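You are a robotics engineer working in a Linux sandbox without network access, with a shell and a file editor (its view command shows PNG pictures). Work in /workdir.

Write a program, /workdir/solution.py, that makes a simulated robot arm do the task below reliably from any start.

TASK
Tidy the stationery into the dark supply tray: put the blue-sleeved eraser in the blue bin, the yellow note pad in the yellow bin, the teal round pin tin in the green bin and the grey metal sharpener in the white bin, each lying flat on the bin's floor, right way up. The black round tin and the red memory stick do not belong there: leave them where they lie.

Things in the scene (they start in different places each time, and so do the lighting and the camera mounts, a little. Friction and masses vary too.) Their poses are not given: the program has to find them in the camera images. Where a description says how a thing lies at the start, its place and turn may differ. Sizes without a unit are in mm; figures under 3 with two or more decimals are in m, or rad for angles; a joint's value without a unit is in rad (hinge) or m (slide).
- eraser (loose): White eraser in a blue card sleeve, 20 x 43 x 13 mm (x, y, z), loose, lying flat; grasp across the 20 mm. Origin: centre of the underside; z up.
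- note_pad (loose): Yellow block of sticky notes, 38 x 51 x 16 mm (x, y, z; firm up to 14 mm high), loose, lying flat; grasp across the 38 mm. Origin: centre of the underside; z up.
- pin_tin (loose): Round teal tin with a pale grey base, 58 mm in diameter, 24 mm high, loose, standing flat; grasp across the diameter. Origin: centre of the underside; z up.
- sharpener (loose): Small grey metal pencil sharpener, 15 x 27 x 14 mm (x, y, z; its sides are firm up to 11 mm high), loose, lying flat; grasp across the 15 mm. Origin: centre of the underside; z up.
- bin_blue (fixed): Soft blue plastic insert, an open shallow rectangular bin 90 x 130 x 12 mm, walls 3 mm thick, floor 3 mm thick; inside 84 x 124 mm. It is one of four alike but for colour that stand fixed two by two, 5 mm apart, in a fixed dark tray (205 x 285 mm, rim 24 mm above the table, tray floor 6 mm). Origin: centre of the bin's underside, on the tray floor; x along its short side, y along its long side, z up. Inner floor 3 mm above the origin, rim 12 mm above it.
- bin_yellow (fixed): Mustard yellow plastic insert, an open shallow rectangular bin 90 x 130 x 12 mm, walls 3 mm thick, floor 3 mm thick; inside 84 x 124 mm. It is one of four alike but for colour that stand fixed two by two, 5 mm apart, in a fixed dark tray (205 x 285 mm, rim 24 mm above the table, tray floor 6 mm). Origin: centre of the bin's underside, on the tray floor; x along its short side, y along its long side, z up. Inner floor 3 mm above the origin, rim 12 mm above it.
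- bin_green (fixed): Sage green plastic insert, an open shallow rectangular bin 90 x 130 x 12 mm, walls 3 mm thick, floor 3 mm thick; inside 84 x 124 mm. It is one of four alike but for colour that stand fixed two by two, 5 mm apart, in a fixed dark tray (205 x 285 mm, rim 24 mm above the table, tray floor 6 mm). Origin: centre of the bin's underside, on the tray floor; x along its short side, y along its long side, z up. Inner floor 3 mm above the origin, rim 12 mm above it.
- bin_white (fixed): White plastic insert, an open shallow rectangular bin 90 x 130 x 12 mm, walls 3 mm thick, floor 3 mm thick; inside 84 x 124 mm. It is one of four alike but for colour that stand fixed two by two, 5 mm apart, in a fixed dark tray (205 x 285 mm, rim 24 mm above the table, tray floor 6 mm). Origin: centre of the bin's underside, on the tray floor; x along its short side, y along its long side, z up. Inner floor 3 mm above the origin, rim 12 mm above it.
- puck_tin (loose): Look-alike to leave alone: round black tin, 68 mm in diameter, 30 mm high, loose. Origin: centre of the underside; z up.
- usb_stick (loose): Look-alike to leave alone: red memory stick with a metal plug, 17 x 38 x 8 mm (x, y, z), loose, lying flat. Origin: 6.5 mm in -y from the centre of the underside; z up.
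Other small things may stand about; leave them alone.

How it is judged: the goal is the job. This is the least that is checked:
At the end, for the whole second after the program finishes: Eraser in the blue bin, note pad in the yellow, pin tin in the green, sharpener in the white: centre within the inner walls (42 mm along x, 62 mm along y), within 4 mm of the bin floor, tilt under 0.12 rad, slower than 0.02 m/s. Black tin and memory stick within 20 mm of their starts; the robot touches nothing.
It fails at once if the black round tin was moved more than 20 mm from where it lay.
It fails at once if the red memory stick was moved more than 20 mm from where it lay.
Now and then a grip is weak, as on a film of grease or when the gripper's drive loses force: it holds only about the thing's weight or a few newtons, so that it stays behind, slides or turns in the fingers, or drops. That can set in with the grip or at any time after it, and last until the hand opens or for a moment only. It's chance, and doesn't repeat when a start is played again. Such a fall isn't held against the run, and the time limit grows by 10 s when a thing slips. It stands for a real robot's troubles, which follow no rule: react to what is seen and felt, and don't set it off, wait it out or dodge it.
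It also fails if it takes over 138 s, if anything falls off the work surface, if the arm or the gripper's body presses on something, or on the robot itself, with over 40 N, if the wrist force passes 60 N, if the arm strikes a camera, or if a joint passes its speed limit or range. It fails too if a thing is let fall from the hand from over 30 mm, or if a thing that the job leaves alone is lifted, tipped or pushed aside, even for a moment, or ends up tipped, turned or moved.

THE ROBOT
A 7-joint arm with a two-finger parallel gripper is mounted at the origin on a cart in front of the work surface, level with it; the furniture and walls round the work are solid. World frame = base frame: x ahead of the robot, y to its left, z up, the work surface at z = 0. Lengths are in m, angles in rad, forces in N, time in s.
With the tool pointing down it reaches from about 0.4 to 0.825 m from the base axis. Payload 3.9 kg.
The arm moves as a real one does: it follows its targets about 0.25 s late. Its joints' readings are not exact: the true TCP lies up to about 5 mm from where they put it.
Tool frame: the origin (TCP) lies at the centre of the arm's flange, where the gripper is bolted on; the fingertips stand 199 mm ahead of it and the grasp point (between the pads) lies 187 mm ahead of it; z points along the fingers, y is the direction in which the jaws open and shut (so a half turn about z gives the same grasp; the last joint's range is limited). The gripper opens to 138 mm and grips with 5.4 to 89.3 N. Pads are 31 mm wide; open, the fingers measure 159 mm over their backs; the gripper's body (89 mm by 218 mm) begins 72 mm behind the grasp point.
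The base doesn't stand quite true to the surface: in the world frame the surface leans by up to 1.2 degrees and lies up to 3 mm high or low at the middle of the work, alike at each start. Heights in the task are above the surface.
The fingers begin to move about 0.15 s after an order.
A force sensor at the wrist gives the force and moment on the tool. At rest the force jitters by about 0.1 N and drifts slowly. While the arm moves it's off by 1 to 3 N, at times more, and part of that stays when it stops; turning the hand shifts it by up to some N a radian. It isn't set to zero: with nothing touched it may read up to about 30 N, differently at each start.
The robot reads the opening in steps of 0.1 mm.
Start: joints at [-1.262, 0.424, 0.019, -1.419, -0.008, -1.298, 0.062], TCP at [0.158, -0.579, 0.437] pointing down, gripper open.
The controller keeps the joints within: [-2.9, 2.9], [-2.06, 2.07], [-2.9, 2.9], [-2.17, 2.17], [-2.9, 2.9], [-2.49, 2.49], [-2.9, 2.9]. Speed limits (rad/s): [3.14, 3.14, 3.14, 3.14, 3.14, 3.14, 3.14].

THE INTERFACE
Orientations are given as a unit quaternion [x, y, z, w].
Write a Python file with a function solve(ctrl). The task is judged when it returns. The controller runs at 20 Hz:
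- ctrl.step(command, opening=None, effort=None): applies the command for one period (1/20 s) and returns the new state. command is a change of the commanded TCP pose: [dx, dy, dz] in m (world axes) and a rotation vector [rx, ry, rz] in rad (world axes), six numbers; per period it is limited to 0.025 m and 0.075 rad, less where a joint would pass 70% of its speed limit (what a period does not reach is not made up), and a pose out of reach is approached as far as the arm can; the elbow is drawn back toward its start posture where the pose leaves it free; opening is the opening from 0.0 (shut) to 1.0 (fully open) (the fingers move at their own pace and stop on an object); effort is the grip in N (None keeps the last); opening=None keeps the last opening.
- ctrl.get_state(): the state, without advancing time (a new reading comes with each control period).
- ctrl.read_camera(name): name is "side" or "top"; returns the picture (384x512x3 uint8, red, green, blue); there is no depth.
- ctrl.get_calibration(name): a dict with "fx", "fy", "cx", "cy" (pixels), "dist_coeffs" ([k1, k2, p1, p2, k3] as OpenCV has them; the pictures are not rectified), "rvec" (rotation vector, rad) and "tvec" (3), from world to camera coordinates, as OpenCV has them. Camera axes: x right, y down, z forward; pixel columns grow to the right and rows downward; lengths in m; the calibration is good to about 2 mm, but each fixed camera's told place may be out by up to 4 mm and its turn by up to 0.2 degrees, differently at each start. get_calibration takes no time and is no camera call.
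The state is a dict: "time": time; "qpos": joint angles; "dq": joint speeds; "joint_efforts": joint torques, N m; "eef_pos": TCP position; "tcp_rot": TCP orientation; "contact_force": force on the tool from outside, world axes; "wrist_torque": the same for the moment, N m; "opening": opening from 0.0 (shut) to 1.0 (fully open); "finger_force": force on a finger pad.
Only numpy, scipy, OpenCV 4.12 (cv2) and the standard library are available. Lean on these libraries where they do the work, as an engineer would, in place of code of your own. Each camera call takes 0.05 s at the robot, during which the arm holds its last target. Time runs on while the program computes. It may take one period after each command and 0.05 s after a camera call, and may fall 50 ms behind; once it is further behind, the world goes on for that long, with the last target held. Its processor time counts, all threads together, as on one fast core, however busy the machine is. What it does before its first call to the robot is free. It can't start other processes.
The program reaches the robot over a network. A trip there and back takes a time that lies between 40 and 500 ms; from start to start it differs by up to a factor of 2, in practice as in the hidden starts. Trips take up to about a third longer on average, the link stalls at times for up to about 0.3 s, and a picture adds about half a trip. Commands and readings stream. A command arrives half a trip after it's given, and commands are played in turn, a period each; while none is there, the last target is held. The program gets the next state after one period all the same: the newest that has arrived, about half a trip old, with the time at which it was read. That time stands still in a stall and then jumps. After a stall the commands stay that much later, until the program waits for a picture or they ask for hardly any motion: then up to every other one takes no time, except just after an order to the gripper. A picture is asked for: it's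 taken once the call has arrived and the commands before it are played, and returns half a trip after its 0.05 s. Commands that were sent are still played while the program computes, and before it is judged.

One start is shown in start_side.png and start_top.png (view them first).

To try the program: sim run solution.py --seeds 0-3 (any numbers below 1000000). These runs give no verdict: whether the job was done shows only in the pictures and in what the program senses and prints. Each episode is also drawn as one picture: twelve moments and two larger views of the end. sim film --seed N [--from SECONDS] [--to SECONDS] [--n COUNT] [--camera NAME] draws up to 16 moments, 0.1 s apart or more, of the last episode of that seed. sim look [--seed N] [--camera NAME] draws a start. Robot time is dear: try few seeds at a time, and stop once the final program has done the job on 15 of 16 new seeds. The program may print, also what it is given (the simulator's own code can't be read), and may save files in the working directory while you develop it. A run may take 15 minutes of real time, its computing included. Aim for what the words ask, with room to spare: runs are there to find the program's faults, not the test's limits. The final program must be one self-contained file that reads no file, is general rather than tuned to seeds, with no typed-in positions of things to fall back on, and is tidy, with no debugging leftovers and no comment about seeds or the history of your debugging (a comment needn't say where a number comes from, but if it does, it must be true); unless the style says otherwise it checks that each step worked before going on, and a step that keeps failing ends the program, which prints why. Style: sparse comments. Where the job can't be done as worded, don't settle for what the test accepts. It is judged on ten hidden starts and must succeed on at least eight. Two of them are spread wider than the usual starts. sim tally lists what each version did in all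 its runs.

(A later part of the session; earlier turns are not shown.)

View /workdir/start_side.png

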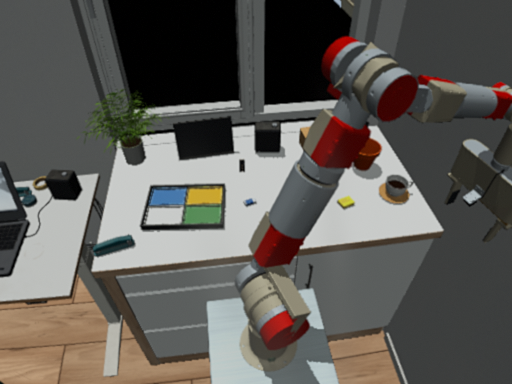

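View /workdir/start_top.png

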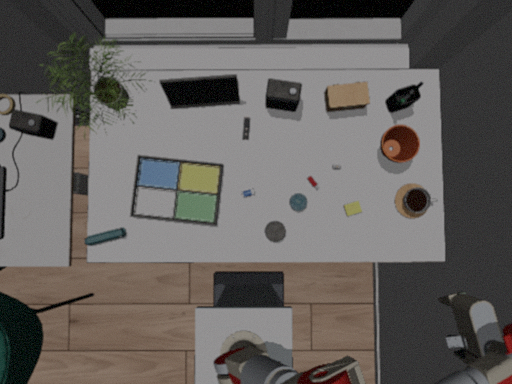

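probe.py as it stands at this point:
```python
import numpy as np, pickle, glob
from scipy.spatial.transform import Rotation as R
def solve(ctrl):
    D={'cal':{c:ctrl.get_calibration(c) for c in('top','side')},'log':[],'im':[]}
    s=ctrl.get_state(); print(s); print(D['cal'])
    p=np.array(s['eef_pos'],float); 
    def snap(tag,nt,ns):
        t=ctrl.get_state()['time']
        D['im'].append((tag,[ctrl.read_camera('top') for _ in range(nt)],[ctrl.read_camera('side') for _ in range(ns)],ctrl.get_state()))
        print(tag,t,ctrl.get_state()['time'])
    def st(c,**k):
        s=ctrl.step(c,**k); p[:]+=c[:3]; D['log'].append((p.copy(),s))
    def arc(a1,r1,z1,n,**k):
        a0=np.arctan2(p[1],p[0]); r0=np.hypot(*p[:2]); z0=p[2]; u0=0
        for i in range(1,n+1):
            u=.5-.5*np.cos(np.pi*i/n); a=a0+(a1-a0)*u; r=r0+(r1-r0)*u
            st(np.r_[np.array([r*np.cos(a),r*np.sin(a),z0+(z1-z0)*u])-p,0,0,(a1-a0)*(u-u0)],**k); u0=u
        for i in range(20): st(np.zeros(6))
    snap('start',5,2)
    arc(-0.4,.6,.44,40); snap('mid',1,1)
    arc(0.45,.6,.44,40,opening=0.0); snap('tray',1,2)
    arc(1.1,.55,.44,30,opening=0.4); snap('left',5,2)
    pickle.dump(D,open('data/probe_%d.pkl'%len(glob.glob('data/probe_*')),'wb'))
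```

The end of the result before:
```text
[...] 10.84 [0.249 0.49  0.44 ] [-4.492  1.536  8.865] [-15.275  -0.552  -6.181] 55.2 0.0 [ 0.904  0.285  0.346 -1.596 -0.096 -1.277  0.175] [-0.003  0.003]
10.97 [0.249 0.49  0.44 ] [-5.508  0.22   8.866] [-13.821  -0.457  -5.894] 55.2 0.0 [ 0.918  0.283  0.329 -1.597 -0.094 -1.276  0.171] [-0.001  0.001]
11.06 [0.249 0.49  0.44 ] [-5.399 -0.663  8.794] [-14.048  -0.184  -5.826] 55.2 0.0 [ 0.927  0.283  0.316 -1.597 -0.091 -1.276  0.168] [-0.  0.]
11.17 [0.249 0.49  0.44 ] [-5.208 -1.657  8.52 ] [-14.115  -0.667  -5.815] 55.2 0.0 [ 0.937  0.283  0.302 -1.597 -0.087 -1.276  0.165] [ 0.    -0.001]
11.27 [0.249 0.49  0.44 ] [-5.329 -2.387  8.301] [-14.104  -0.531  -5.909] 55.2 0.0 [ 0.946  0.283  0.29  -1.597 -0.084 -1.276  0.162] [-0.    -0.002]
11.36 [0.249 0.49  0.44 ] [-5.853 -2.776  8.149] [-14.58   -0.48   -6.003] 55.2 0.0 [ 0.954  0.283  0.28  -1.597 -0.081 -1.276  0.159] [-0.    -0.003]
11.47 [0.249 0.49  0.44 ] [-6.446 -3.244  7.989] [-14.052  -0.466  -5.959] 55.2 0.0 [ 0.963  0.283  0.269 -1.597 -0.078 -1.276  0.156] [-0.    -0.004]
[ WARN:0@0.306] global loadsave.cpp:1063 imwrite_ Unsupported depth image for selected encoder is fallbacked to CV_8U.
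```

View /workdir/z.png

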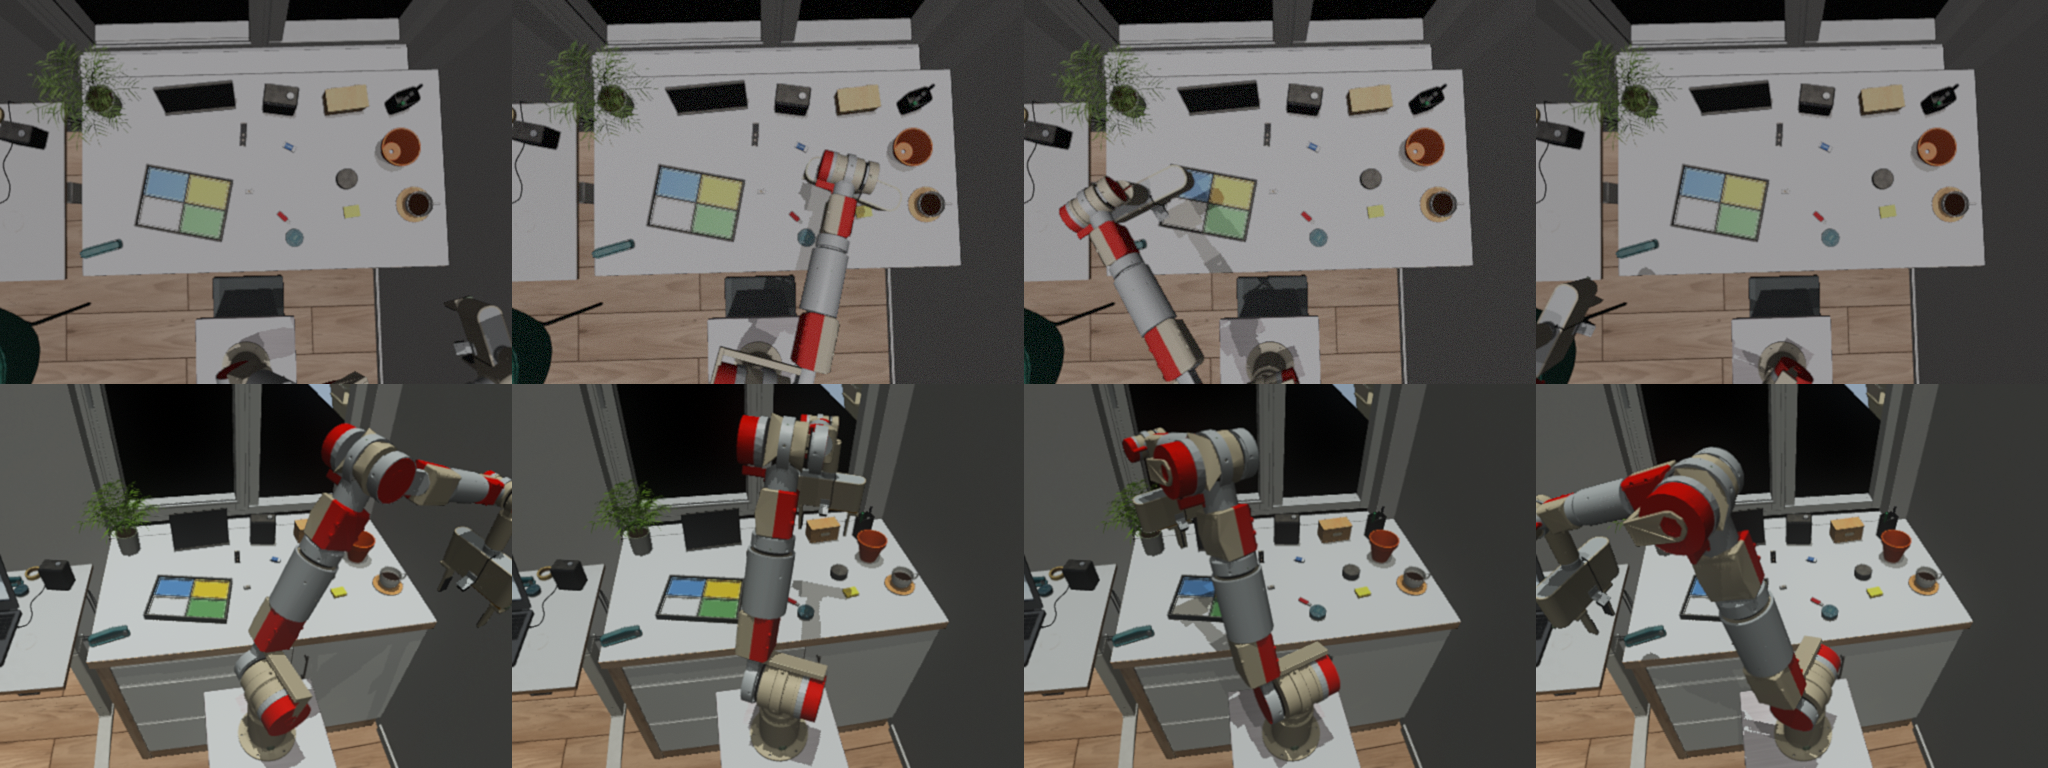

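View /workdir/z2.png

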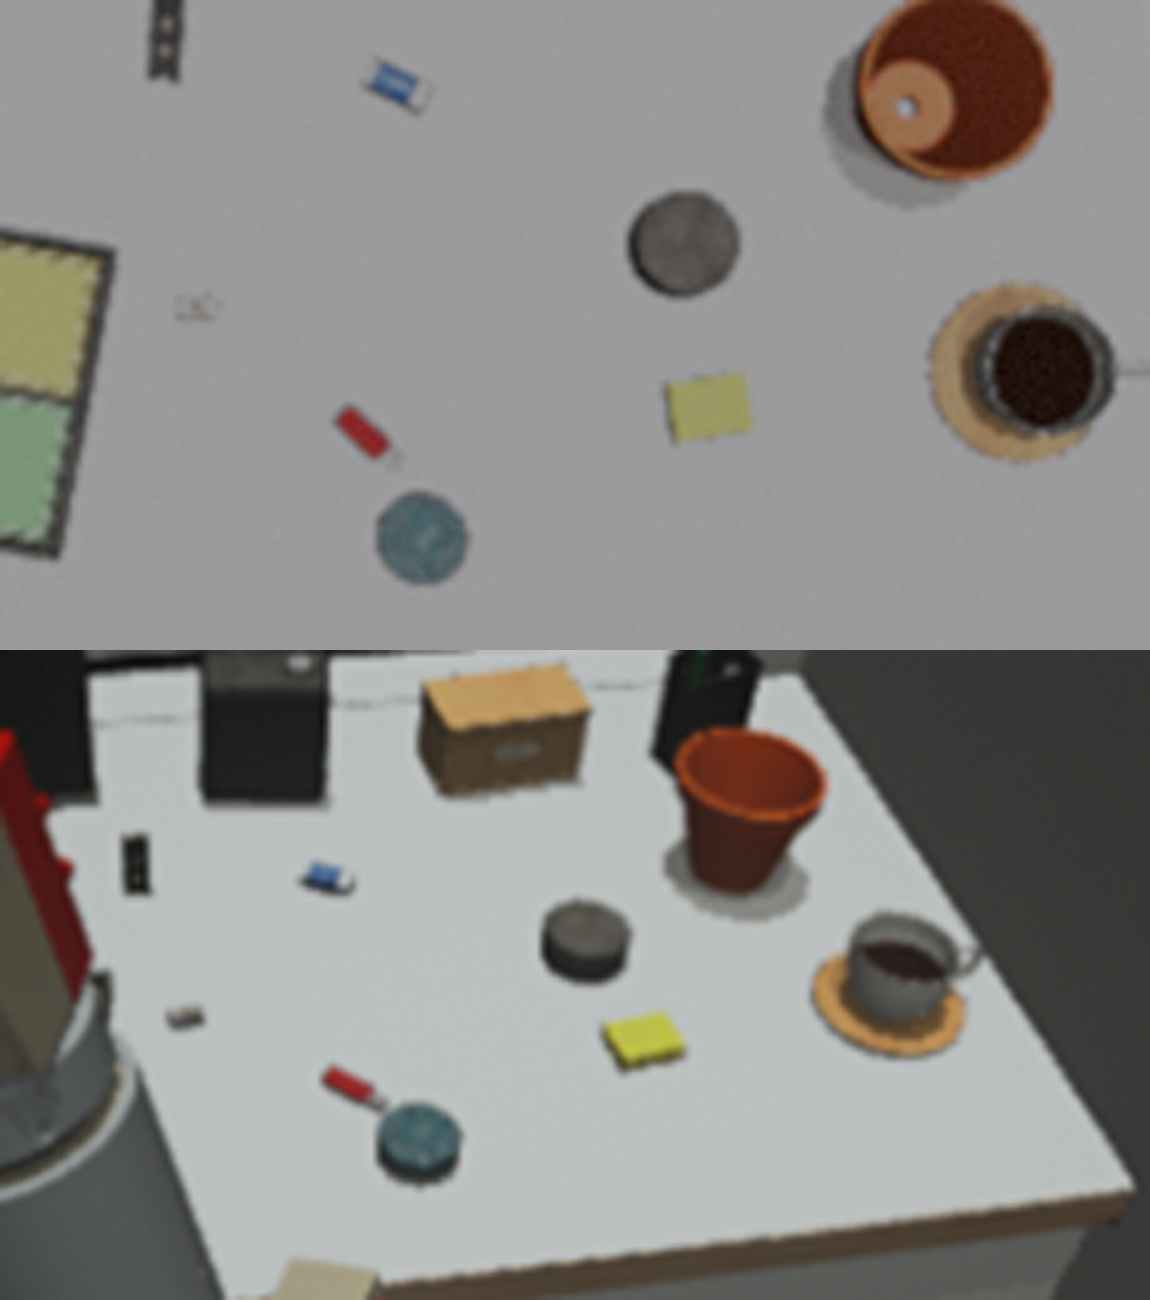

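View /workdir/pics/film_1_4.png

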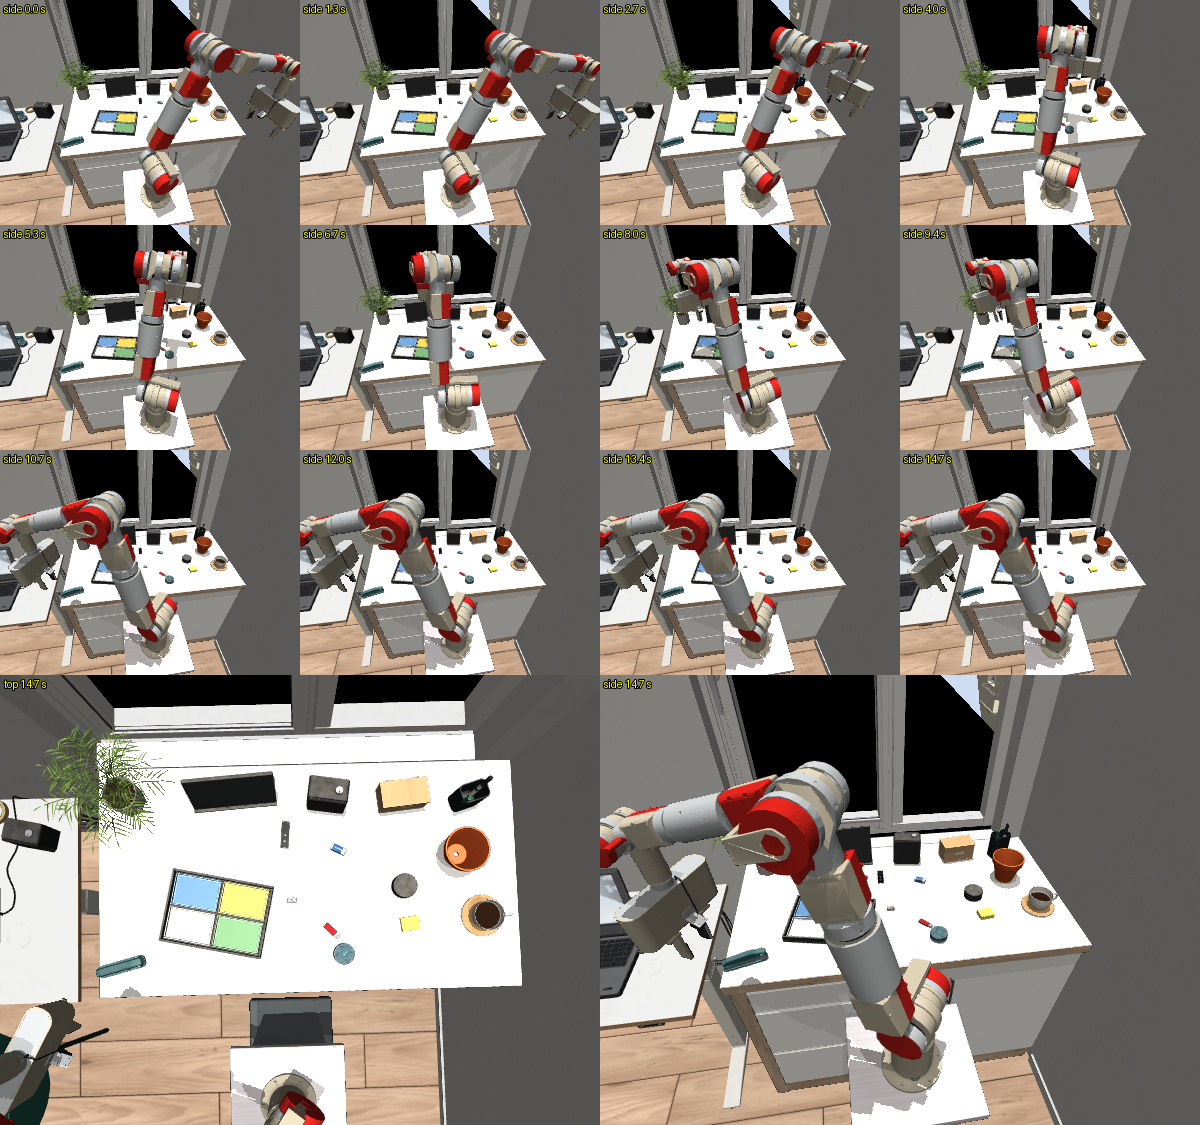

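```bash
cd /workdir; python3 - <<'E'
s=open('probe.py').read()
a=s.index("    snap('start'")
head=s[:a].replace("print(s); print(D['cal'])","print(s['eef_pos'],s['qpos'])")
body="""    snap('start',3,1)
    arc(0.95,.58,.43,64,opening=0.3); snap('left',3,1); print(ctrl.get_state()['eef_pos']-p)
"""
tail="    pickle.dump(D,open('data/%s_%%d.pkl'%%len(glob.glob('data/%s_*')),'wb'))\n"
open('survey.py','w').write(head+body+tail%('sv','sv'))
open('touch.py','w').write(head+"""    for a,r in((-.7,.47),(-.3,.58),(.3,.72),(0.,.42)):
        arc(a,r,.36,36,opening=0.3); arc(a,r,.199+.015-.009,25)
        f0=np.mean([s['contact_force'][2] for _,s in D['log'][-5:]])
        for i in range(100):
            st(np.r_[0,0,-.0003,0,0,0])
            if D['log'][-1][1]['contact_force'][2]-f0>4: break
        for i in range(15): st(np.zeros(6))
        for i in range(15): st(np.r_[0,0,.0005,0,0,0])
        for i in range(10): st(np.zeros(6))
        for i in range(10): st(np.r_[0,0,.01,0,0,0])
"""+tail%('touch','touch'))
E
for s in 6 8 11 14 15 16 20 23; do sim run survey.py --seeds $s | grep -v drawn; done; sim run touch.py --seeds 4
python3 -c "
import numpy as np,pickle
np.set_printoptions(precision=1,suppress=True,linewidth=200)
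D=pickle.load(open('data/touch_0.pkl','rb'))
for p,s in D['log'][::3]:
  if p[2]<.207: print(round(s['time'],2),round(p[2]*1e3-199,1),s['eef_pos']*1e3-[0,0,199],s['contact_force'])
"
```

```text
seed 6: ran (8.02 s)
  peaks (forces smoothed over 0.04 s; joint_speed as a share of its limit): {'wrist_N': 3.1, 'joint_speed': 0.23}
  printed:
    [ 0.16408114 -0.57760098  0.4282462 ] [-1.25864169  0.43326894  0.02607209 -1.42762604 -0.0033664  -1.29475965
      0.0587117 ]
    start 0.0 1.2583
    left 5.45 6.6417
    [-0.0286084  -0.13177661  0.00879701]
1 run
seed 8: ran (7.89 s)
  peaks (forces smoothed over 0.04 s; joint_speed as a share of its limit): {'wrist_N': 6.99, 'joint_speed': 0.23}
  printed:
    [ 0.16408314 -0.57760259  0.42824664] [-1.25863323  0.43327313  0.026059   -1.42761792 -0.00334935 -1.29475735
      0.05871839]
    start 0.0 1.05
    left 5.2667 6.5167
    [-0.02860617 -0.13177414  0.00879258]
1 run
seed 11: ran (7.29 s)
  peaks (forces smoothed over 0.04 s; joint_speed as a share of its limit): {'wrist_N': 3.16, 'joint_speed': 0.23}
  printed:
    [ 0.16408715 -0.57759562  0.42823633] [-1.25862481  0.43327513  0.02606192 -1.42764146 -0.00335216 -1.29475812
      0.0587119 ]
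    start 0.0 0.7333
    left 4.9333 5.9417
    [-0.02860527 -0.13177133  0.00877832]
1 run
seed 14: ran (7.78 s)
  peaks (forces smoothed over 0.04 s; joint_speed as a share of its limit): {'wrist_N': 3.24, 'joint_speed': 0.23}
  printed:
    [ 0.16407747 -0.57760205  0.42824022] [-1.2586421   0.43327953  0.02605494 -1.42762355 -0.00333481 -1.29476639
      0.05871578]
    start 0.0 1.0333
    left 5.2417 6.4167
    [-0.02860532 -0.13177502  0.00880078]
1 run
seed 15: ran (7.57 s)
  peaks (forces smoothed over 0.04 s; joint_speed as a share of its limit): {'wrist_N': 3.97, 'joint_speed': 0.23}
  printed:
    [ 0.16408    -0.57760278  0.42824486] [-1.25864213  0.43327504  0.02606665 -1.42761975 -0.00335807 -1.29476584
      0.05871414]
    start 0.0 0.9333
    left 5.1333 6.2167
    [-0.02860414 -0.13177719  0.00878959]
1 run
seed 16: ran (7.18 s)
  peaks (forces smoothed over 0.04 s; joint_speed as a share of its limit): {'wrist_N': 3.45, 'joint_speed': 0.23}
  printed:
    [ 0.16409148 -0.57759893  0.42823507] [-1.25863036  0.43328269  0.02607611 -1.42763178 -0.00335324 -1.29476184
      0.05871715]
    start 0.0 0.7583
    left 4.95 5.8167
    [-0.02861433 -0.1317785   0.00878531]
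1 run
seed 20: ran (7.57 s)
  peaks (forces smoothed over 0.04 s; joint_speed as a share of its limit): {'wrist_N': 5.58, 'joint_speed': 0.23}
  printed:
    [ 0.1640839  -0.57759853  0.42824109] [-1.25863599  0.43327506  0.02607071 -1.42762945 -0.00336174 -1.2947716
      0.05870224]
    start 0.0 0.925
    left 5.1167 6.2083
    [-0.02861574 -0.13177379  0.00879004]
1 run
seed 23: ran (7.01 s)
  peaks (forces smoothed over 0.04 s; joint_speed as a share of its limit): {'wrist_N': 3.3, 'joint_speed': 0.23}
  printed:
    [ 0.16408641 -0.57759682  0.42824002] [-1.25863078  0.43327299  0.02606796 -1.4276349  -0.00335418 -1.29476341
      0.0587145 ]
    start 0.0 0.7
    left 4.9083 5.65
    [-0.02861796 -0.1317783   0.00877609]
1 run
seed 4: ran (45.09 s)
  peaks (forces smoothed over 0.04 s; joint_speed as a share of its limit): {'wrist_N': 32.85, 'joint_speed': 0.2}
  printed:
    [ 0.16409014 -0.57760122  0.42824378] [-1.25863196  0.43327793  0.02607426 -1.42761701 -0.00335444 -1.29476864
      0.05870122]
seed 4 drawn, picture: /workdir/pics/film_10_4.png
1 run
3.97 6.0 [ 355.6 -305.4   59.1] [-15.5  -2.5  -7.3]
4.18 6.0 [ 355.4 -305.1   30.2] [-15.3  -3.   -6.7]
4.34 6.0 [ 354.4 -304.5   20.2] [-15.2  -1.6  -6.9]
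4.48 6.0 [ 354.  -304.2   16.9] [-15.4  -1.3  -6.5]
4.61 6.0 [ 353.8 -304.1   15.8] [-15.2  -1.2  -6.1]
4.79 6.0 [ 353.5 -303.9   15.2] [-15.2  -1.7  -5.7]
4.94 6.0 [ 353.2 -303.7   14.9] [-15.3  -1.2  -6. ]
5.08 5.4 [ 352.9 -303.5   14.6] [-15.1  -0.9  -6.2]
5.24 4.5 [ 352.6 -303.3   14.4] [-15.   -1.2  -6.4]
5.39 3.6 [ 352.4 -303.1   14.2] [-15.4  -1.3  -6. ]
5.51 2.7 [ 352.2 -302.9   13.8] [-15.1  -1.2  -6. ]
5.69 1.8 [ 352.8 -303.4   13.4] [-14.9  -1.6  -5.8]
5.83 0.9 [ 353.3 -303.7   12.9] [-15.4  -1.4  -6.1]
5.99 0.0 [ 353.5 -303.9   12.1] [-15.4  -1.4  -6.1]
6.14 -0.9 [ 353.5 -303.9   11.2] [-15.2  -1.4  -6.6]
6.27 -1.8 [ 353.6 -303.9   10.5] [-15.3  -1.5  -6.1]
6.43 -2.7 [ 353.6 -304.     9.5] [-15.6  -1.9  -6.1]
6.58 -3.6 [ 353.6 -304.     8.7] [-15.4  -1.4  -6. ]
6.74 -4.5 [ 353.6 -304.     7.7] [-15.2  -1.5  -5.9]
6.88 -5.4 [ 353.7 -304.     6.9] [-14.9  -1.5  -5.9]
7.04 -6.3 [ 353.7 -304.1    6. ] [-15.2  -1.7  -5.9]
7.19 -7.2 [ 353.8 -304.1    5.1] [-15.   -1.8  -6. ]
7.33 -8.1 [ 353.8 -304.1    4.3] [-14.6  -1.4  -5.8]
7.47 -9.0 [ 353.9 -304.2    3.5] [-15.1  -1.3  -6. ]
7.64 -9.9 [ 354.  -304.2    2.5] [-15.3  -1.1  -6.2]
7.79 -10.8 [ 354.  -304.3    1.7] [-14.8  -1.4  -6.5]
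7.94 -11.7 [ 354.1 -304.4    0.8] [-15.1  -0.8  -6.4]
8.08 -12.6 [ 354.2 -304.4    0. ] [-15.1  -1.2  -6.5]
8.24 -13.5 [ 354.3 -304.5   -0.9] [-14.9  -0.9  -6.3]
8.38 -14.4 [ 354.4 -304.5   -1.6] [-15.3  -0.9  -6.3]
8.53 -15.3 [ 354.5 -304.6   -2.5] [-15.5  -1.1  -6.3]
8.69 -16.2 [ 354.2 -304.4   -3.7] [-14.8  -1.4  -6.4]
8.84 -17.1 [ 353.7 -304.1   -4.6] [-15.5  -1.2  -3.3]
8.98 -17.4 [ 353.7 -304.1   -4.7] [-16.2  -0.4   5.5]
9.14 -17.4 [ 353.7 -304.1   -4.8] [-16.8   0.6  13.3]
9.29 -17.4 [ 353.7 -304.2   -4.8] [-17.6   1.7  20.4]
9.44 -17.4 [ 353.7 -304.2   -4.9] [-17.9   2.2  23.9]
9.59 -17.4 [ 353.7 -304.1   -4.9] [-18.1   2.2  25. ]
9.73 -16.4 [ 353.6 -304.1   -4.9] [-17.9   2.2  25.5]
9.86 -14.9 [ 353.6 -304.1   -4.9] [-17.7   2.   25.8]
10.03 -13.4 [ 353.6 -304.    -4.9] [-17.3   1.8  24.2]
10.18 -11.9 [ 353.6 -304.    -4.9] [-17.    1.6  23.1]
10.32 -10.4 [ 353.6 -304.    -4.8] [-16.    0.8  20.8]
10.47 -9.9 [ 353.6 -303.9   -4.8] [-14.3  -1.   17.2]
10.62 -9.9 [ 353.5 -303.8   -4.7] [-14.3  -1.2   9.6]
10.78 -9.9 [ 353.4 -303.7   -4.7] [-14.5  -1.2   5.8]
10.94 0.1 [ 353.4 -303.7   -4.7] [-14.3  -1.    4.9]
15.43 6.0 [ 549.1 -172.7   54.7] [-14.9  -1.6  -6.2]
15.59 6.0 [ 548.9 -172.7   33.2] [-14.8  -1.3  -6.4]
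15.72 6.0 [ 548.5 -172.6   22.2] [-15.   -1.9  -6.5]
15.89 6.0 [ 548.4 -172.6   17.1] [-15.1  -2.   -5.9]
15.98 6.0 [ 548.3 -172.6   16.2] [-15.3  -1.6  -6.4]
16.18 6.0 [ 548.2 -172.6   15.4] [-15.4  -1.5  -6.1]
16.33 6.0 [ 548.1 -172.6   15.1] [-15.4  -1.7  -6.3]
16.49 5.7 [ 548.  -172.5   14.9] [-15.4  -1.8  -5.9]
16.63 4.8 [ 547.9 -172.5   14.8] [-15.1  -1.6  -6.1]
16.78 3.9 [ 547.7 -172.5   14.6] [-15.2  -1.6  -5.9]
16.93 3.0 [ 547.8 -172.5   14.2] [-15.1  -1.7  -5.8]
17.09 2.1 [ 547.8 -172.5   13.4] [-15.3  -1.4  -6. ]
17.24 1.2 [ 547.9 -172.5   12.6] [-15.1  -1.8  -5.9]
17.39 0.3 [ 548.  -172.5   11.8] [-15.   -1.5  -5.8]
17.54 -0.6 [ 548.1 -172.6   11. ] [-15.   -1.2  -5.9]
17.68 -1.5 [ 548.3 -172.6   10.2] [-14.6  -1.3  -5.9]
17.84 -2.4 [ 548.4 -172.6    9.3] [-15.   -1.5  -5.8]
17.98 -3.3 [ 548.5 -172.6    8.6] [-14.8  -1.4  -6. ]
18.11 -4.2 [ 548.6 -172.7    7.9] [-14.6  -1.5  -5.9]
18.28 -5.1 [ 548.8 -172.7    6.9] [-14.9  -1.7  -6.4]
18.43 -6.0 [ 548.9 -172.8    6.2] [-14.6  -1.9  -5.6]
18.58 -6.9 [ 548.3 -172.6    4.8] [-15.3  -1.8  -6.2]
18.74 -7.8 [ 548.2 -172.6    3.8] [-15.2  -1.6  -6.2]
18.89 -8.7 [ 548.2 -172.6    2.9] [-15.3  -1.9  -5.7]
19.03 -9.6 [ 548.2 -172.6    2. ] [-15.1  -1.6  -5.8]
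19.18 -10.5 [ 548.2 -172.6    1.1] [-15.   -1.4  -6.1]
19.34 -11.4 [ 548.2 -172.6    0.2] [-15.   -1.5  -5.9]
19.49 -12.3 [ 548.2 -172.6   -0.7] [-15.   -1.6  -5.9]
19.64 -13.2 [ 548.2 -172.6   -1.6] [-14.9  -1.2  -6. ]
19.79 -14.1 [ 548.2 -172.6   -2.5] [-15.4  -1.2  -6. ]
19.94 -15.0 [ 548.2 -172.6   -3. ] [-15.1  -1.   -3.6]
20.08 -15.3 [ 548.3 -172.6   -3.1] [-16.4  -0.6   3.2]
20.24 -15.3 [ 548.4 -172.6   -3.1] [-17.5   0.2   8.3]
20.39 -15.3 [ 548.4 -172.6   -3.2] [-18.1   0.5  11.6]
20.54 -15.3 [ 548.3 -172.6   -3.2] [-18.3   0.5  12.6]
20.69 -15.3 [ 548.3 -172.6   -3.2] [-18.2   0.6  12.9]
20.84 -14.3 [ 548.3 -172.6   -3.2] [-18.2   0.6  13. ]
20.99 -12.8 [ 548.3 -172.6   -3.2] [-18.2   0.6  13. ]
21.14 -11.3 [ 548.3 -172.6   -3.2] [-18.1   0.5  12.7]
21.27 -9.8 [ 548.3 -172.6   -3.2] [-18.    0.6  12.5]
21.44 -8.3 [ 548.3 -172.6   -3.2] [-16.7   0.1  11.1]
21.59 -7.8 [ 548.3 -172.6   -3.1] [-15.3  -0.4   9.4]
21.74 -7.8 [ 548.3 -172.5   -3.1] [-14.7  -0.4   8.7]
21.89 -7.8 [ 548.2 -172.5   -3.1] [-14.6  -0.5   8.1]
22.04 2.2 [ 548.2 -172.5   -3.1] [-14.6  -0.5   6.6]
26.52 6.0 [682.6 211.9  60.1] [-14.8  -2.   -6.8]
26.68 6.0 [682.3 211.8  37.3] [-13.7  -1.1  -6.2]
26.84 6.0 [682.1 211.7  22.8] [-14.4  -1.3  -6.9]
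26.99 6.0 [682.1 211.7  17.6] [-14.8  -1.1  -6.1]
27.13 6.0 [682.  211.6  16.1] [-14.7  -0.9  -6.1]
27.28 6.0 [682.  211.6  15.4] [-14.6  -1.1  -5.6]
27.43 6.0 [681.8 211.6  15.1] [-14.2  -1.   -5.7]
27.58 5.7 [681.7 211.5  14.8] [-14.5  -1.2  -5.5]
27.72 4.8 [681.5 211.5  14.6] [-14.3  -1.3  -5.7]
27.88 3.9 [681.4 211.4  14.4] [-14.4  -1.3  -5.5]
28.04 3.0 [681.4 211.4  13.9] [-14.6  -1.5  -5.9]
28.19 2.1 [681.4 211.5  13.1] [-14.7  -1.3  -6.1]
28.32 1.2 [681.4 211.5  12.4] [-14.4  -2.   -6.1]
28.49 0.3 [681.5 211.5  11.5] [-14.5  -1.8  -6.1]
28.64 -0.6 [681.6 211.5  10.7] [-14.7  -1.8  -5.6]
28.79 -1.5 [681.7 211.5   9.9] [-14.4  -1.5  -6.1]
28.93 -2.4 [681.8 211.6   9.1] [-14.7  -1.4  -5.9]
29.09 -3.3 [681.9 211.6   8.2] [-14.5  -1.   -6. ]
29.24 -4.2 [682.  211.6   7.4] [-14.5  -1.4  -6.5]
29.39 -5.1 [682.1 211.7   6.6] [-14.5  -1.2  -6.1]
29.53 -6.0 [682.2 211.7   5.9] [-14.9  -1.4  -6.2]
29.68 -6.9 [682.3 211.7   5.1] [-14.7  -1.5  -6.5]
29.84 -7.8 [682.4 211.8   4.2] [-14.7  -1.7  -6.2]
29.99 -8.7 [682.5 211.8   3.5] [-14.5  -1.9  -6.2]
30.14 -9.6 [682.6 211.8   2.7] [-14.8  -1.4  -6.2]
30.27 -10.5 [682.7 211.9   2.2] [-14.8  -1.2  -4.4]
30.43 -11.4 [682.7 211.9   2.2] [-14.7  -1.   -1.1]
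30.57 -11.4 [682.7 211.9   2.1] [-14.9  -0.7   3.4]
30.74 -11.4 [682.7 211.9   2.1] [-15.   -0.5   6.2]
30.89 -11.4 [682.7 211.9   2.1] [-15.4  -0.6   7.6]
31.01 -11.4 [682.7 211.9   2.1] [-15.5  -0.6   7.9]
31.19 -11.4 [682.6 211.9   2.1] [-15.4  -0.6   8.1]
31.34 -9.9 [682.6 211.9   2.1] [-15.3  -0.6   8.3]
31.49 -8.4 [682.6 211.9   2.1] [-15.2  -0.6   8.2]
31.64 -6.9 [682.6 211.9   2.1] [-15.2  -0.6   8. ]
31.79 -5.4 [682.6 211.9   2.1] [-14.8  -0.6   7.5]
31.93 -3.9 [682.6 211.9   2.1] [-14.8  -0.6   7.8]
32.09 -3.9 [682.6 211.8   2.1] [-14.9  -0.6   7.7]
32.23 -3.9 [682.6 211.8   2.1] [-14.7  -0.8   7.3]
32.38 -3.9 [682.6 211.8   2.1] [-14.   -0.5   6.6]
37.02 6.0 [415.   -0.7  46.3] [-14.5  -1.5  -6.7]
37.19 6.0 [414.9  -0.4  27.2] [-14.1  -1.1  -7.3]
37.27 6.0 [414.6  -0.8  22.2] [-15.8  -1.3  -6.6]
37.48 6.0 [414.3  -1.2  16.5] [-14.5  -1.4  -6.5]
37.63 6.0 [414.2  -1.1  15.5] [-14.6  -1.3  -6.5]
37.78 6.0 [414.1  -1.1  15.2] [-14.6  -1.4  -6.3]
37.93 6.0 [414.1  -1.1  15.1] [-14.7  -1.6  -6.6]
38.08 5.4 [414.1  -1.1  15. ] [-14.7  -1.5  -6.5]
38.24 4.5 [414.1  -1.1  15. ] [-14.8  -1.6  -6.4]
38.38 3.6 [414.1  -1.2  14.7] [-14.5  -1.7  -6.4]
38.53 2.7 [414.1  -1.3  14. ] [-14.8  -1.6  -6.1]
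38.68 1.8 [414.1  -1.2  13.1] [-14.8  -1.7  -6.3]
38.83 0.9 [414.1  -1.1  12.2] [-15.   -1.4  -6.5]
38.99 0.0 [414.1  -1.2  11.3] [-14.9  -1.4  -6.7]
39.13 -0.9 [414.1  -1.2  10.5] [-14.7  -1.3  -6.2]
39.28 -1.8 [414.1  -1.2   9.7] [-14.9  -1.3  -6.3]
39.42 -2.7 [414.1  -1.2   9. ] [-14.9  -1.5  -5.8]
39.59 -3.6 [414.1  -1.2   7.9] [-14.5  -1.3  -6.4]
39.74 -4.5 [414.1  -1.2   7. ] [-14.8  -1.2  -6.4]
39.89 -5.4 [414.1  -1.2   6.1] [-14.9  -1.1  -6.4]
40.02 -6.3 [414.1  -1.2   5.4] [-15.   -1.3  -6. ]
40.19 -7.2 [414.1  -1.2   4.3] [-14.9  -1.3  -6.2]
40.34 -8.1 [414.1  -1.2   3.4] [-14.8  -1.7  -6. ]
40.49 -9.0 [414.1  -1.2   2.6] [-14.8  -2.   -6.2]
40.64 -9.9 [414.1  -1.2   1.9] [-14.6  -1.4  -6. ]
40.78 -10.8 [414.1  -1.2   1.1] [-14.6  -1.8  -5.9]
40.94 -11.7 [414.1  -1.2   0.1] [-14.5  -1.6  -6. ]
41.08 -12.6 [414.1  -1.2  -0.6] [-15.5  -1.4  -3.6]
41.23 -12.9 [414.2  -1.2  -0.7] [-16.8  -1.1   7.2]
41.39 -12.9 [414.2  -1.3  -0.8] [-18.1  -0.8  16.7]
41.54 -12.9 [414.2  -1.4  -0.8] [-19.2  -0.5  24.2]
41.67 -12.9 [414.2  -1.4  -0.9] [-19.7  -0.4  26.5]
41.82 -12.9 [414.2  -1.4  -0.9] [-19.7  -0.4  27.1]
41.99 -11.9 [414.2  -1.4  -0.9] [-20.   -0.4  27.6]
42.13 -10.4 [414.2  -1.4  -0.9] [-19.9  -0.4  27.5]
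42.29 -8.9 [414.2  -1.4  -0.9] [-19.8  -0.3  26.9]
42.44 -7.4 [414.1  -1.3  -0.8] [-19.5  -0.2  25.8]
42.59 -5.9 [414.2  -1.3  -0.8] [-17.3  -0.4  22.2]
42.74 -5.4 [414.1  -1.2  -0.7] [-14.2  -1.2  10.7]
42.89 -5.4 [413.9  -1.2  -0.7] [-14.1  -1.4   2.1]
43.03 -5.4 [413.8  -1.1  -0.6] [-13.3  -1.3  -4.6]
43.19 4.6 [411.7  -1.1   0.5] [-16.1  -1.6  -6. ]
```

```bash
cd /workdir; cat > v.py <<'E'
import cv2,numpy as np,pickle
def proj(k,P): return cv2.projectPoints(P.reshape(-1,3),k['rvec'],k['tvec'],np.array([[k['fx'],0,k['cx']],[0,k['fy'],k['cy']],[0,0,1]]),k['dist_coeffs'])[0].reshape(P.shape[:-1]+(2,)).astype('f4')
X,Y=np.meshgrid(np.arange(.92,.28,-.002),np.arange(.55,-.65,-.002),indexing='ij')
rows=[]
for i in range(8):
  D=pickle.load(open(f'data/sv_{i}.pkl','rb'))
  print([(k['fx'],k['cx'],k['dist_coeffs'][0]) for k in D['cal'].values()])
  P=np.stack([X,Y,.0132*Y],-1)
  r=[]
  for j,c,v in ((0,'top',1),(1,'top',1),(1,'side',2)):
    r.append(cv2.remap(np.mean(D['im'][j][v],0).astype('u1'),proj(D['cal'][c],P),None,cv2.INTER_CUBIC))
  rows.append(np.hstack(r))
cv2.imwrite('z.png',np.vstack(rows[:4])[...,::-1]);cv2.imwrite('z2.png',np.vstack(rows[4:])[...,::-1])
E
python3 v.py
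```

View /workdir/z.png

View /workdir/z2.png

```text
[(413.714900107234, 255.76125886943225, np.float64(-0.007543353519544045)), (371.8623666330561, 255.6494537800245, np.float64(-0.1063518700083715))]
[(413.714900107234, 255.76125886943225, np.float64(-0.007543353519544045)), (371.8623666330561, 255.6494537800245, np.float64(-0.1063518700083715))]
[(413.714900107234, 255.76125886943225, np.float64(-0.007543353519544045)), (371.8623666330561, 255.6494537800245, np.float64(-0.1063518700083715))]
[(413.714900107234, 255.76125886943225, np.float64(-0.007543353519544045)), (371.8623666330561, 255.6494537800245, np.float64(-0.1063518700083715))]
[(413.714900107234, 255.76125886943225, np.float64(-0.007543353519544045)), (371.8623666330561, 255.6494537800245, np.float64(-0.1063518700083715))]
[(413.714900107234, 255.76125886943225, np.float64(-0.007543353519544045)), (371.8623666330561, 255.6494537800245, np.float64(-0.1063518700083715))]
[(413.714900107234, 255.76125886943225, np.float64(-0.007543353519544045)), (371.8623666330561, 255.6494537800245, np.float64(-0.1063518700083715))]
[(413.714900107234, 255.76125886943225, np.float64(-0.007543353519544045)), (371.8623666330561, 255.6494537800245, np.float64(-0.1063518700083715))]
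```

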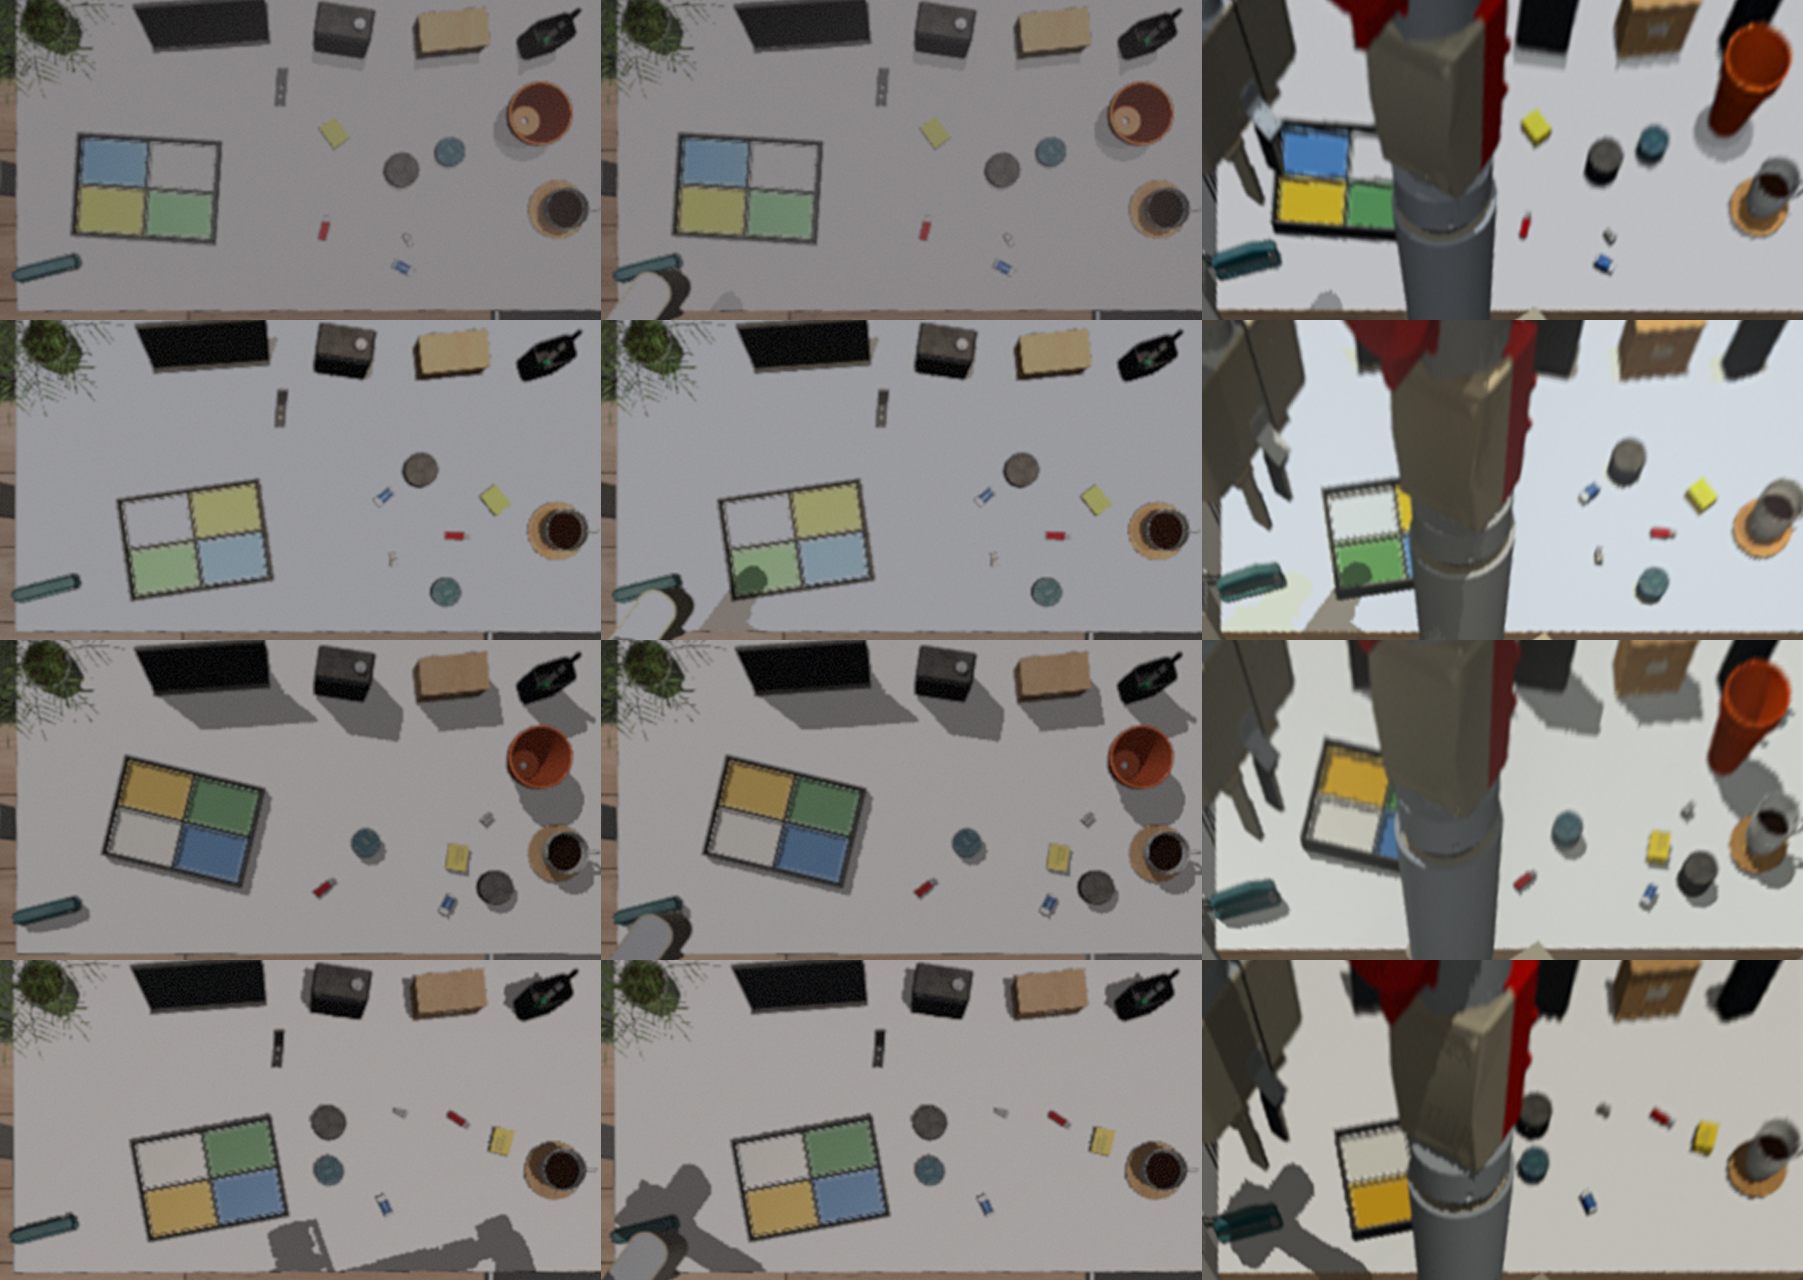

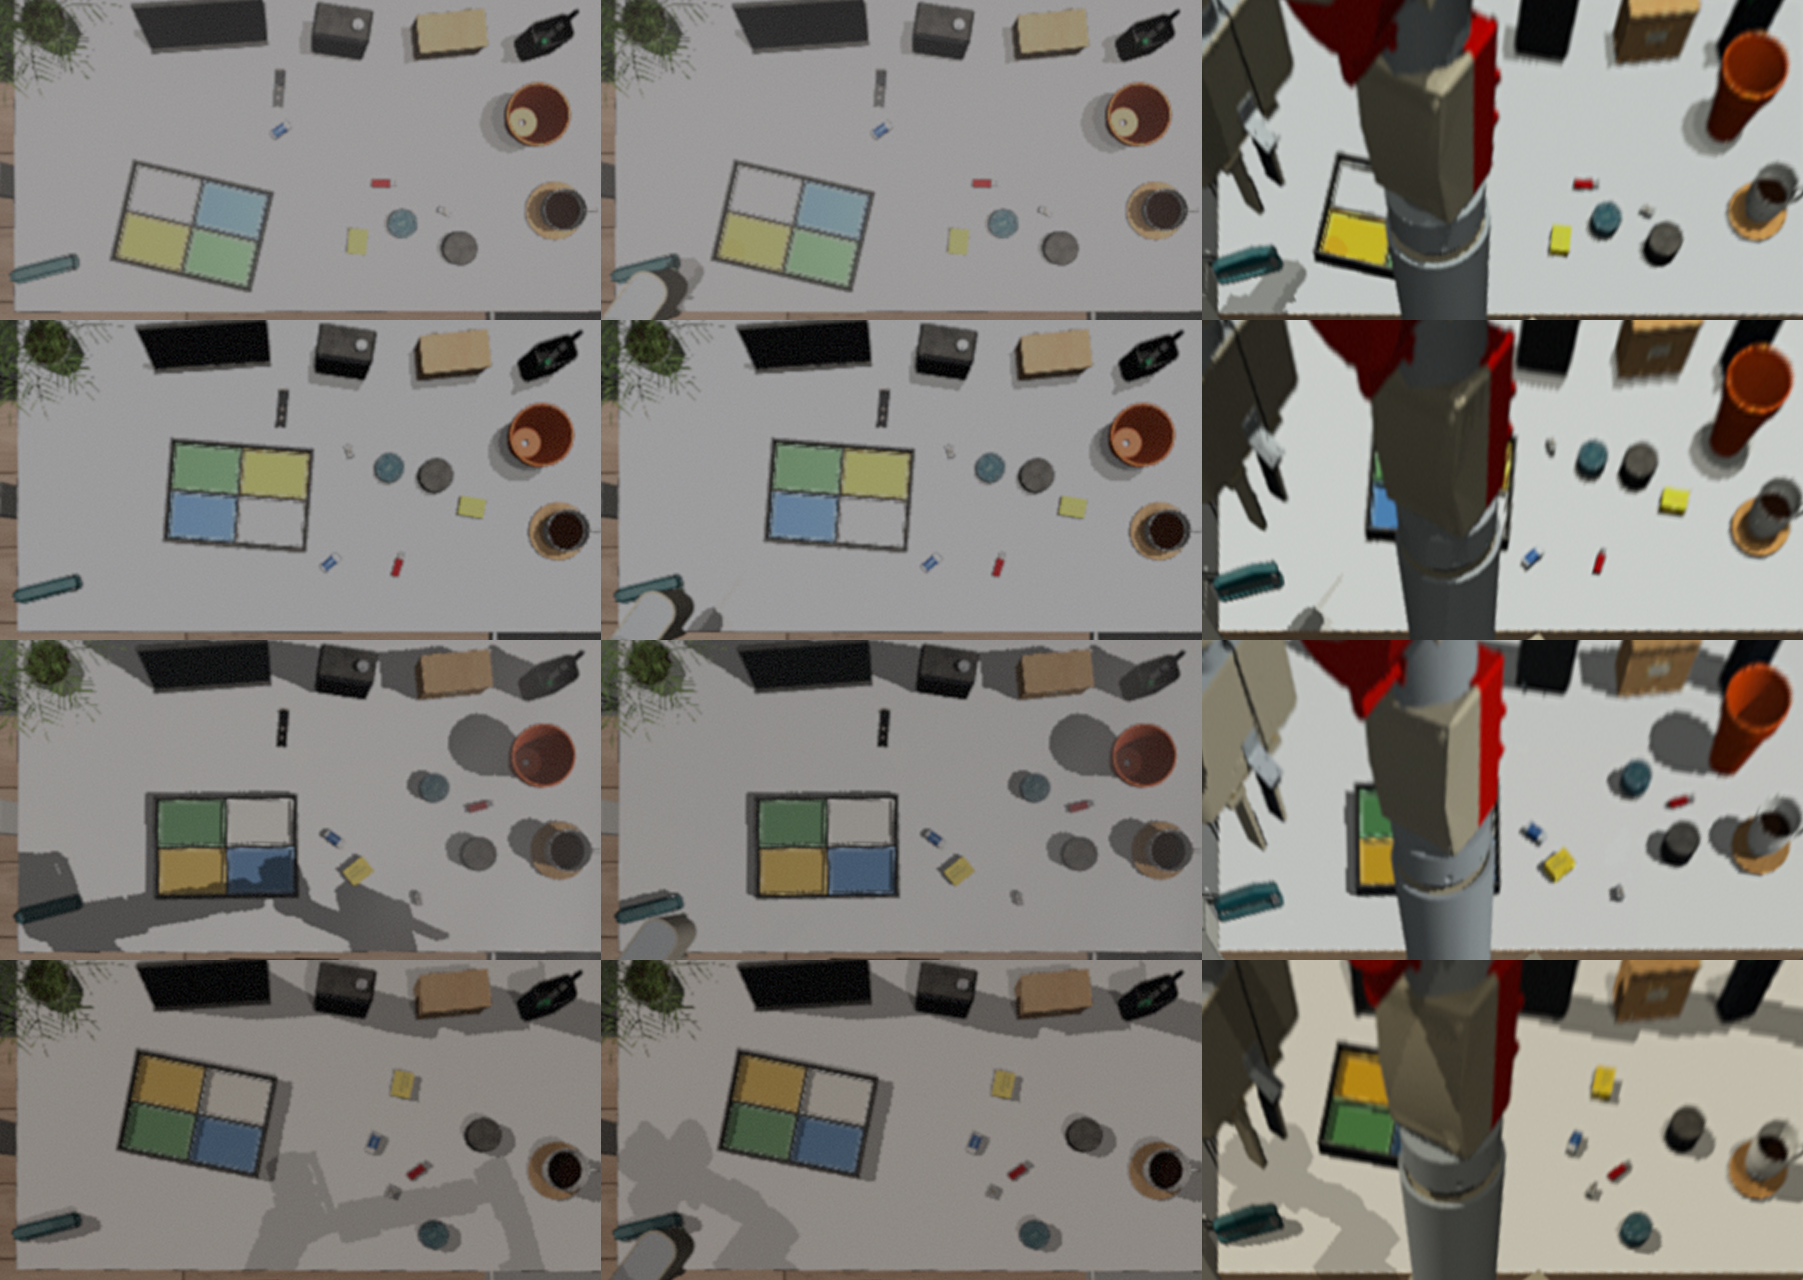

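```bash
cd /workdir; cat > v2.py <<'E'
exec(open('v.py').read().split('X,Y')[0])
pts=[(407,239),(393,239),(487,180),(400,152),(442,211),(349,132),(416,258),(393,232)]
cols=[]
for i,(u,v) in enumerate(pts):
  D=pickle.load(open(f'data/sv_{i}.pkl','rb'))
  g=np.linspace(.035,-.035,210)
  X,Y=np.meshgrid(.92-.002*v+g,.55-.002*u+g,indexing='ij')
  P=np.stack([X,Y,.0132*Y+.005],-1)
  r=[]
  for c,im in (('top',D['im'][0][1]+D['im'][1][1]),('side',D['im'][1][2])):
    a=cv2.remap(np.mean(im,0).astype('f4'),proj(D['cal'][c],P),None,cv2.INTER_CUBIC)
    a=a/np.median(a,(0,1)); r.append(np.clip(190+(a-1)*(400 if c=='top' else 250),0,255).astype('u1'))
  cols.append(np.vstack(r))
cv2.imwrite('z.png',np.hstack(cols)[...,::-1])
E
python3 v2.py
```

View /workdir/z.png

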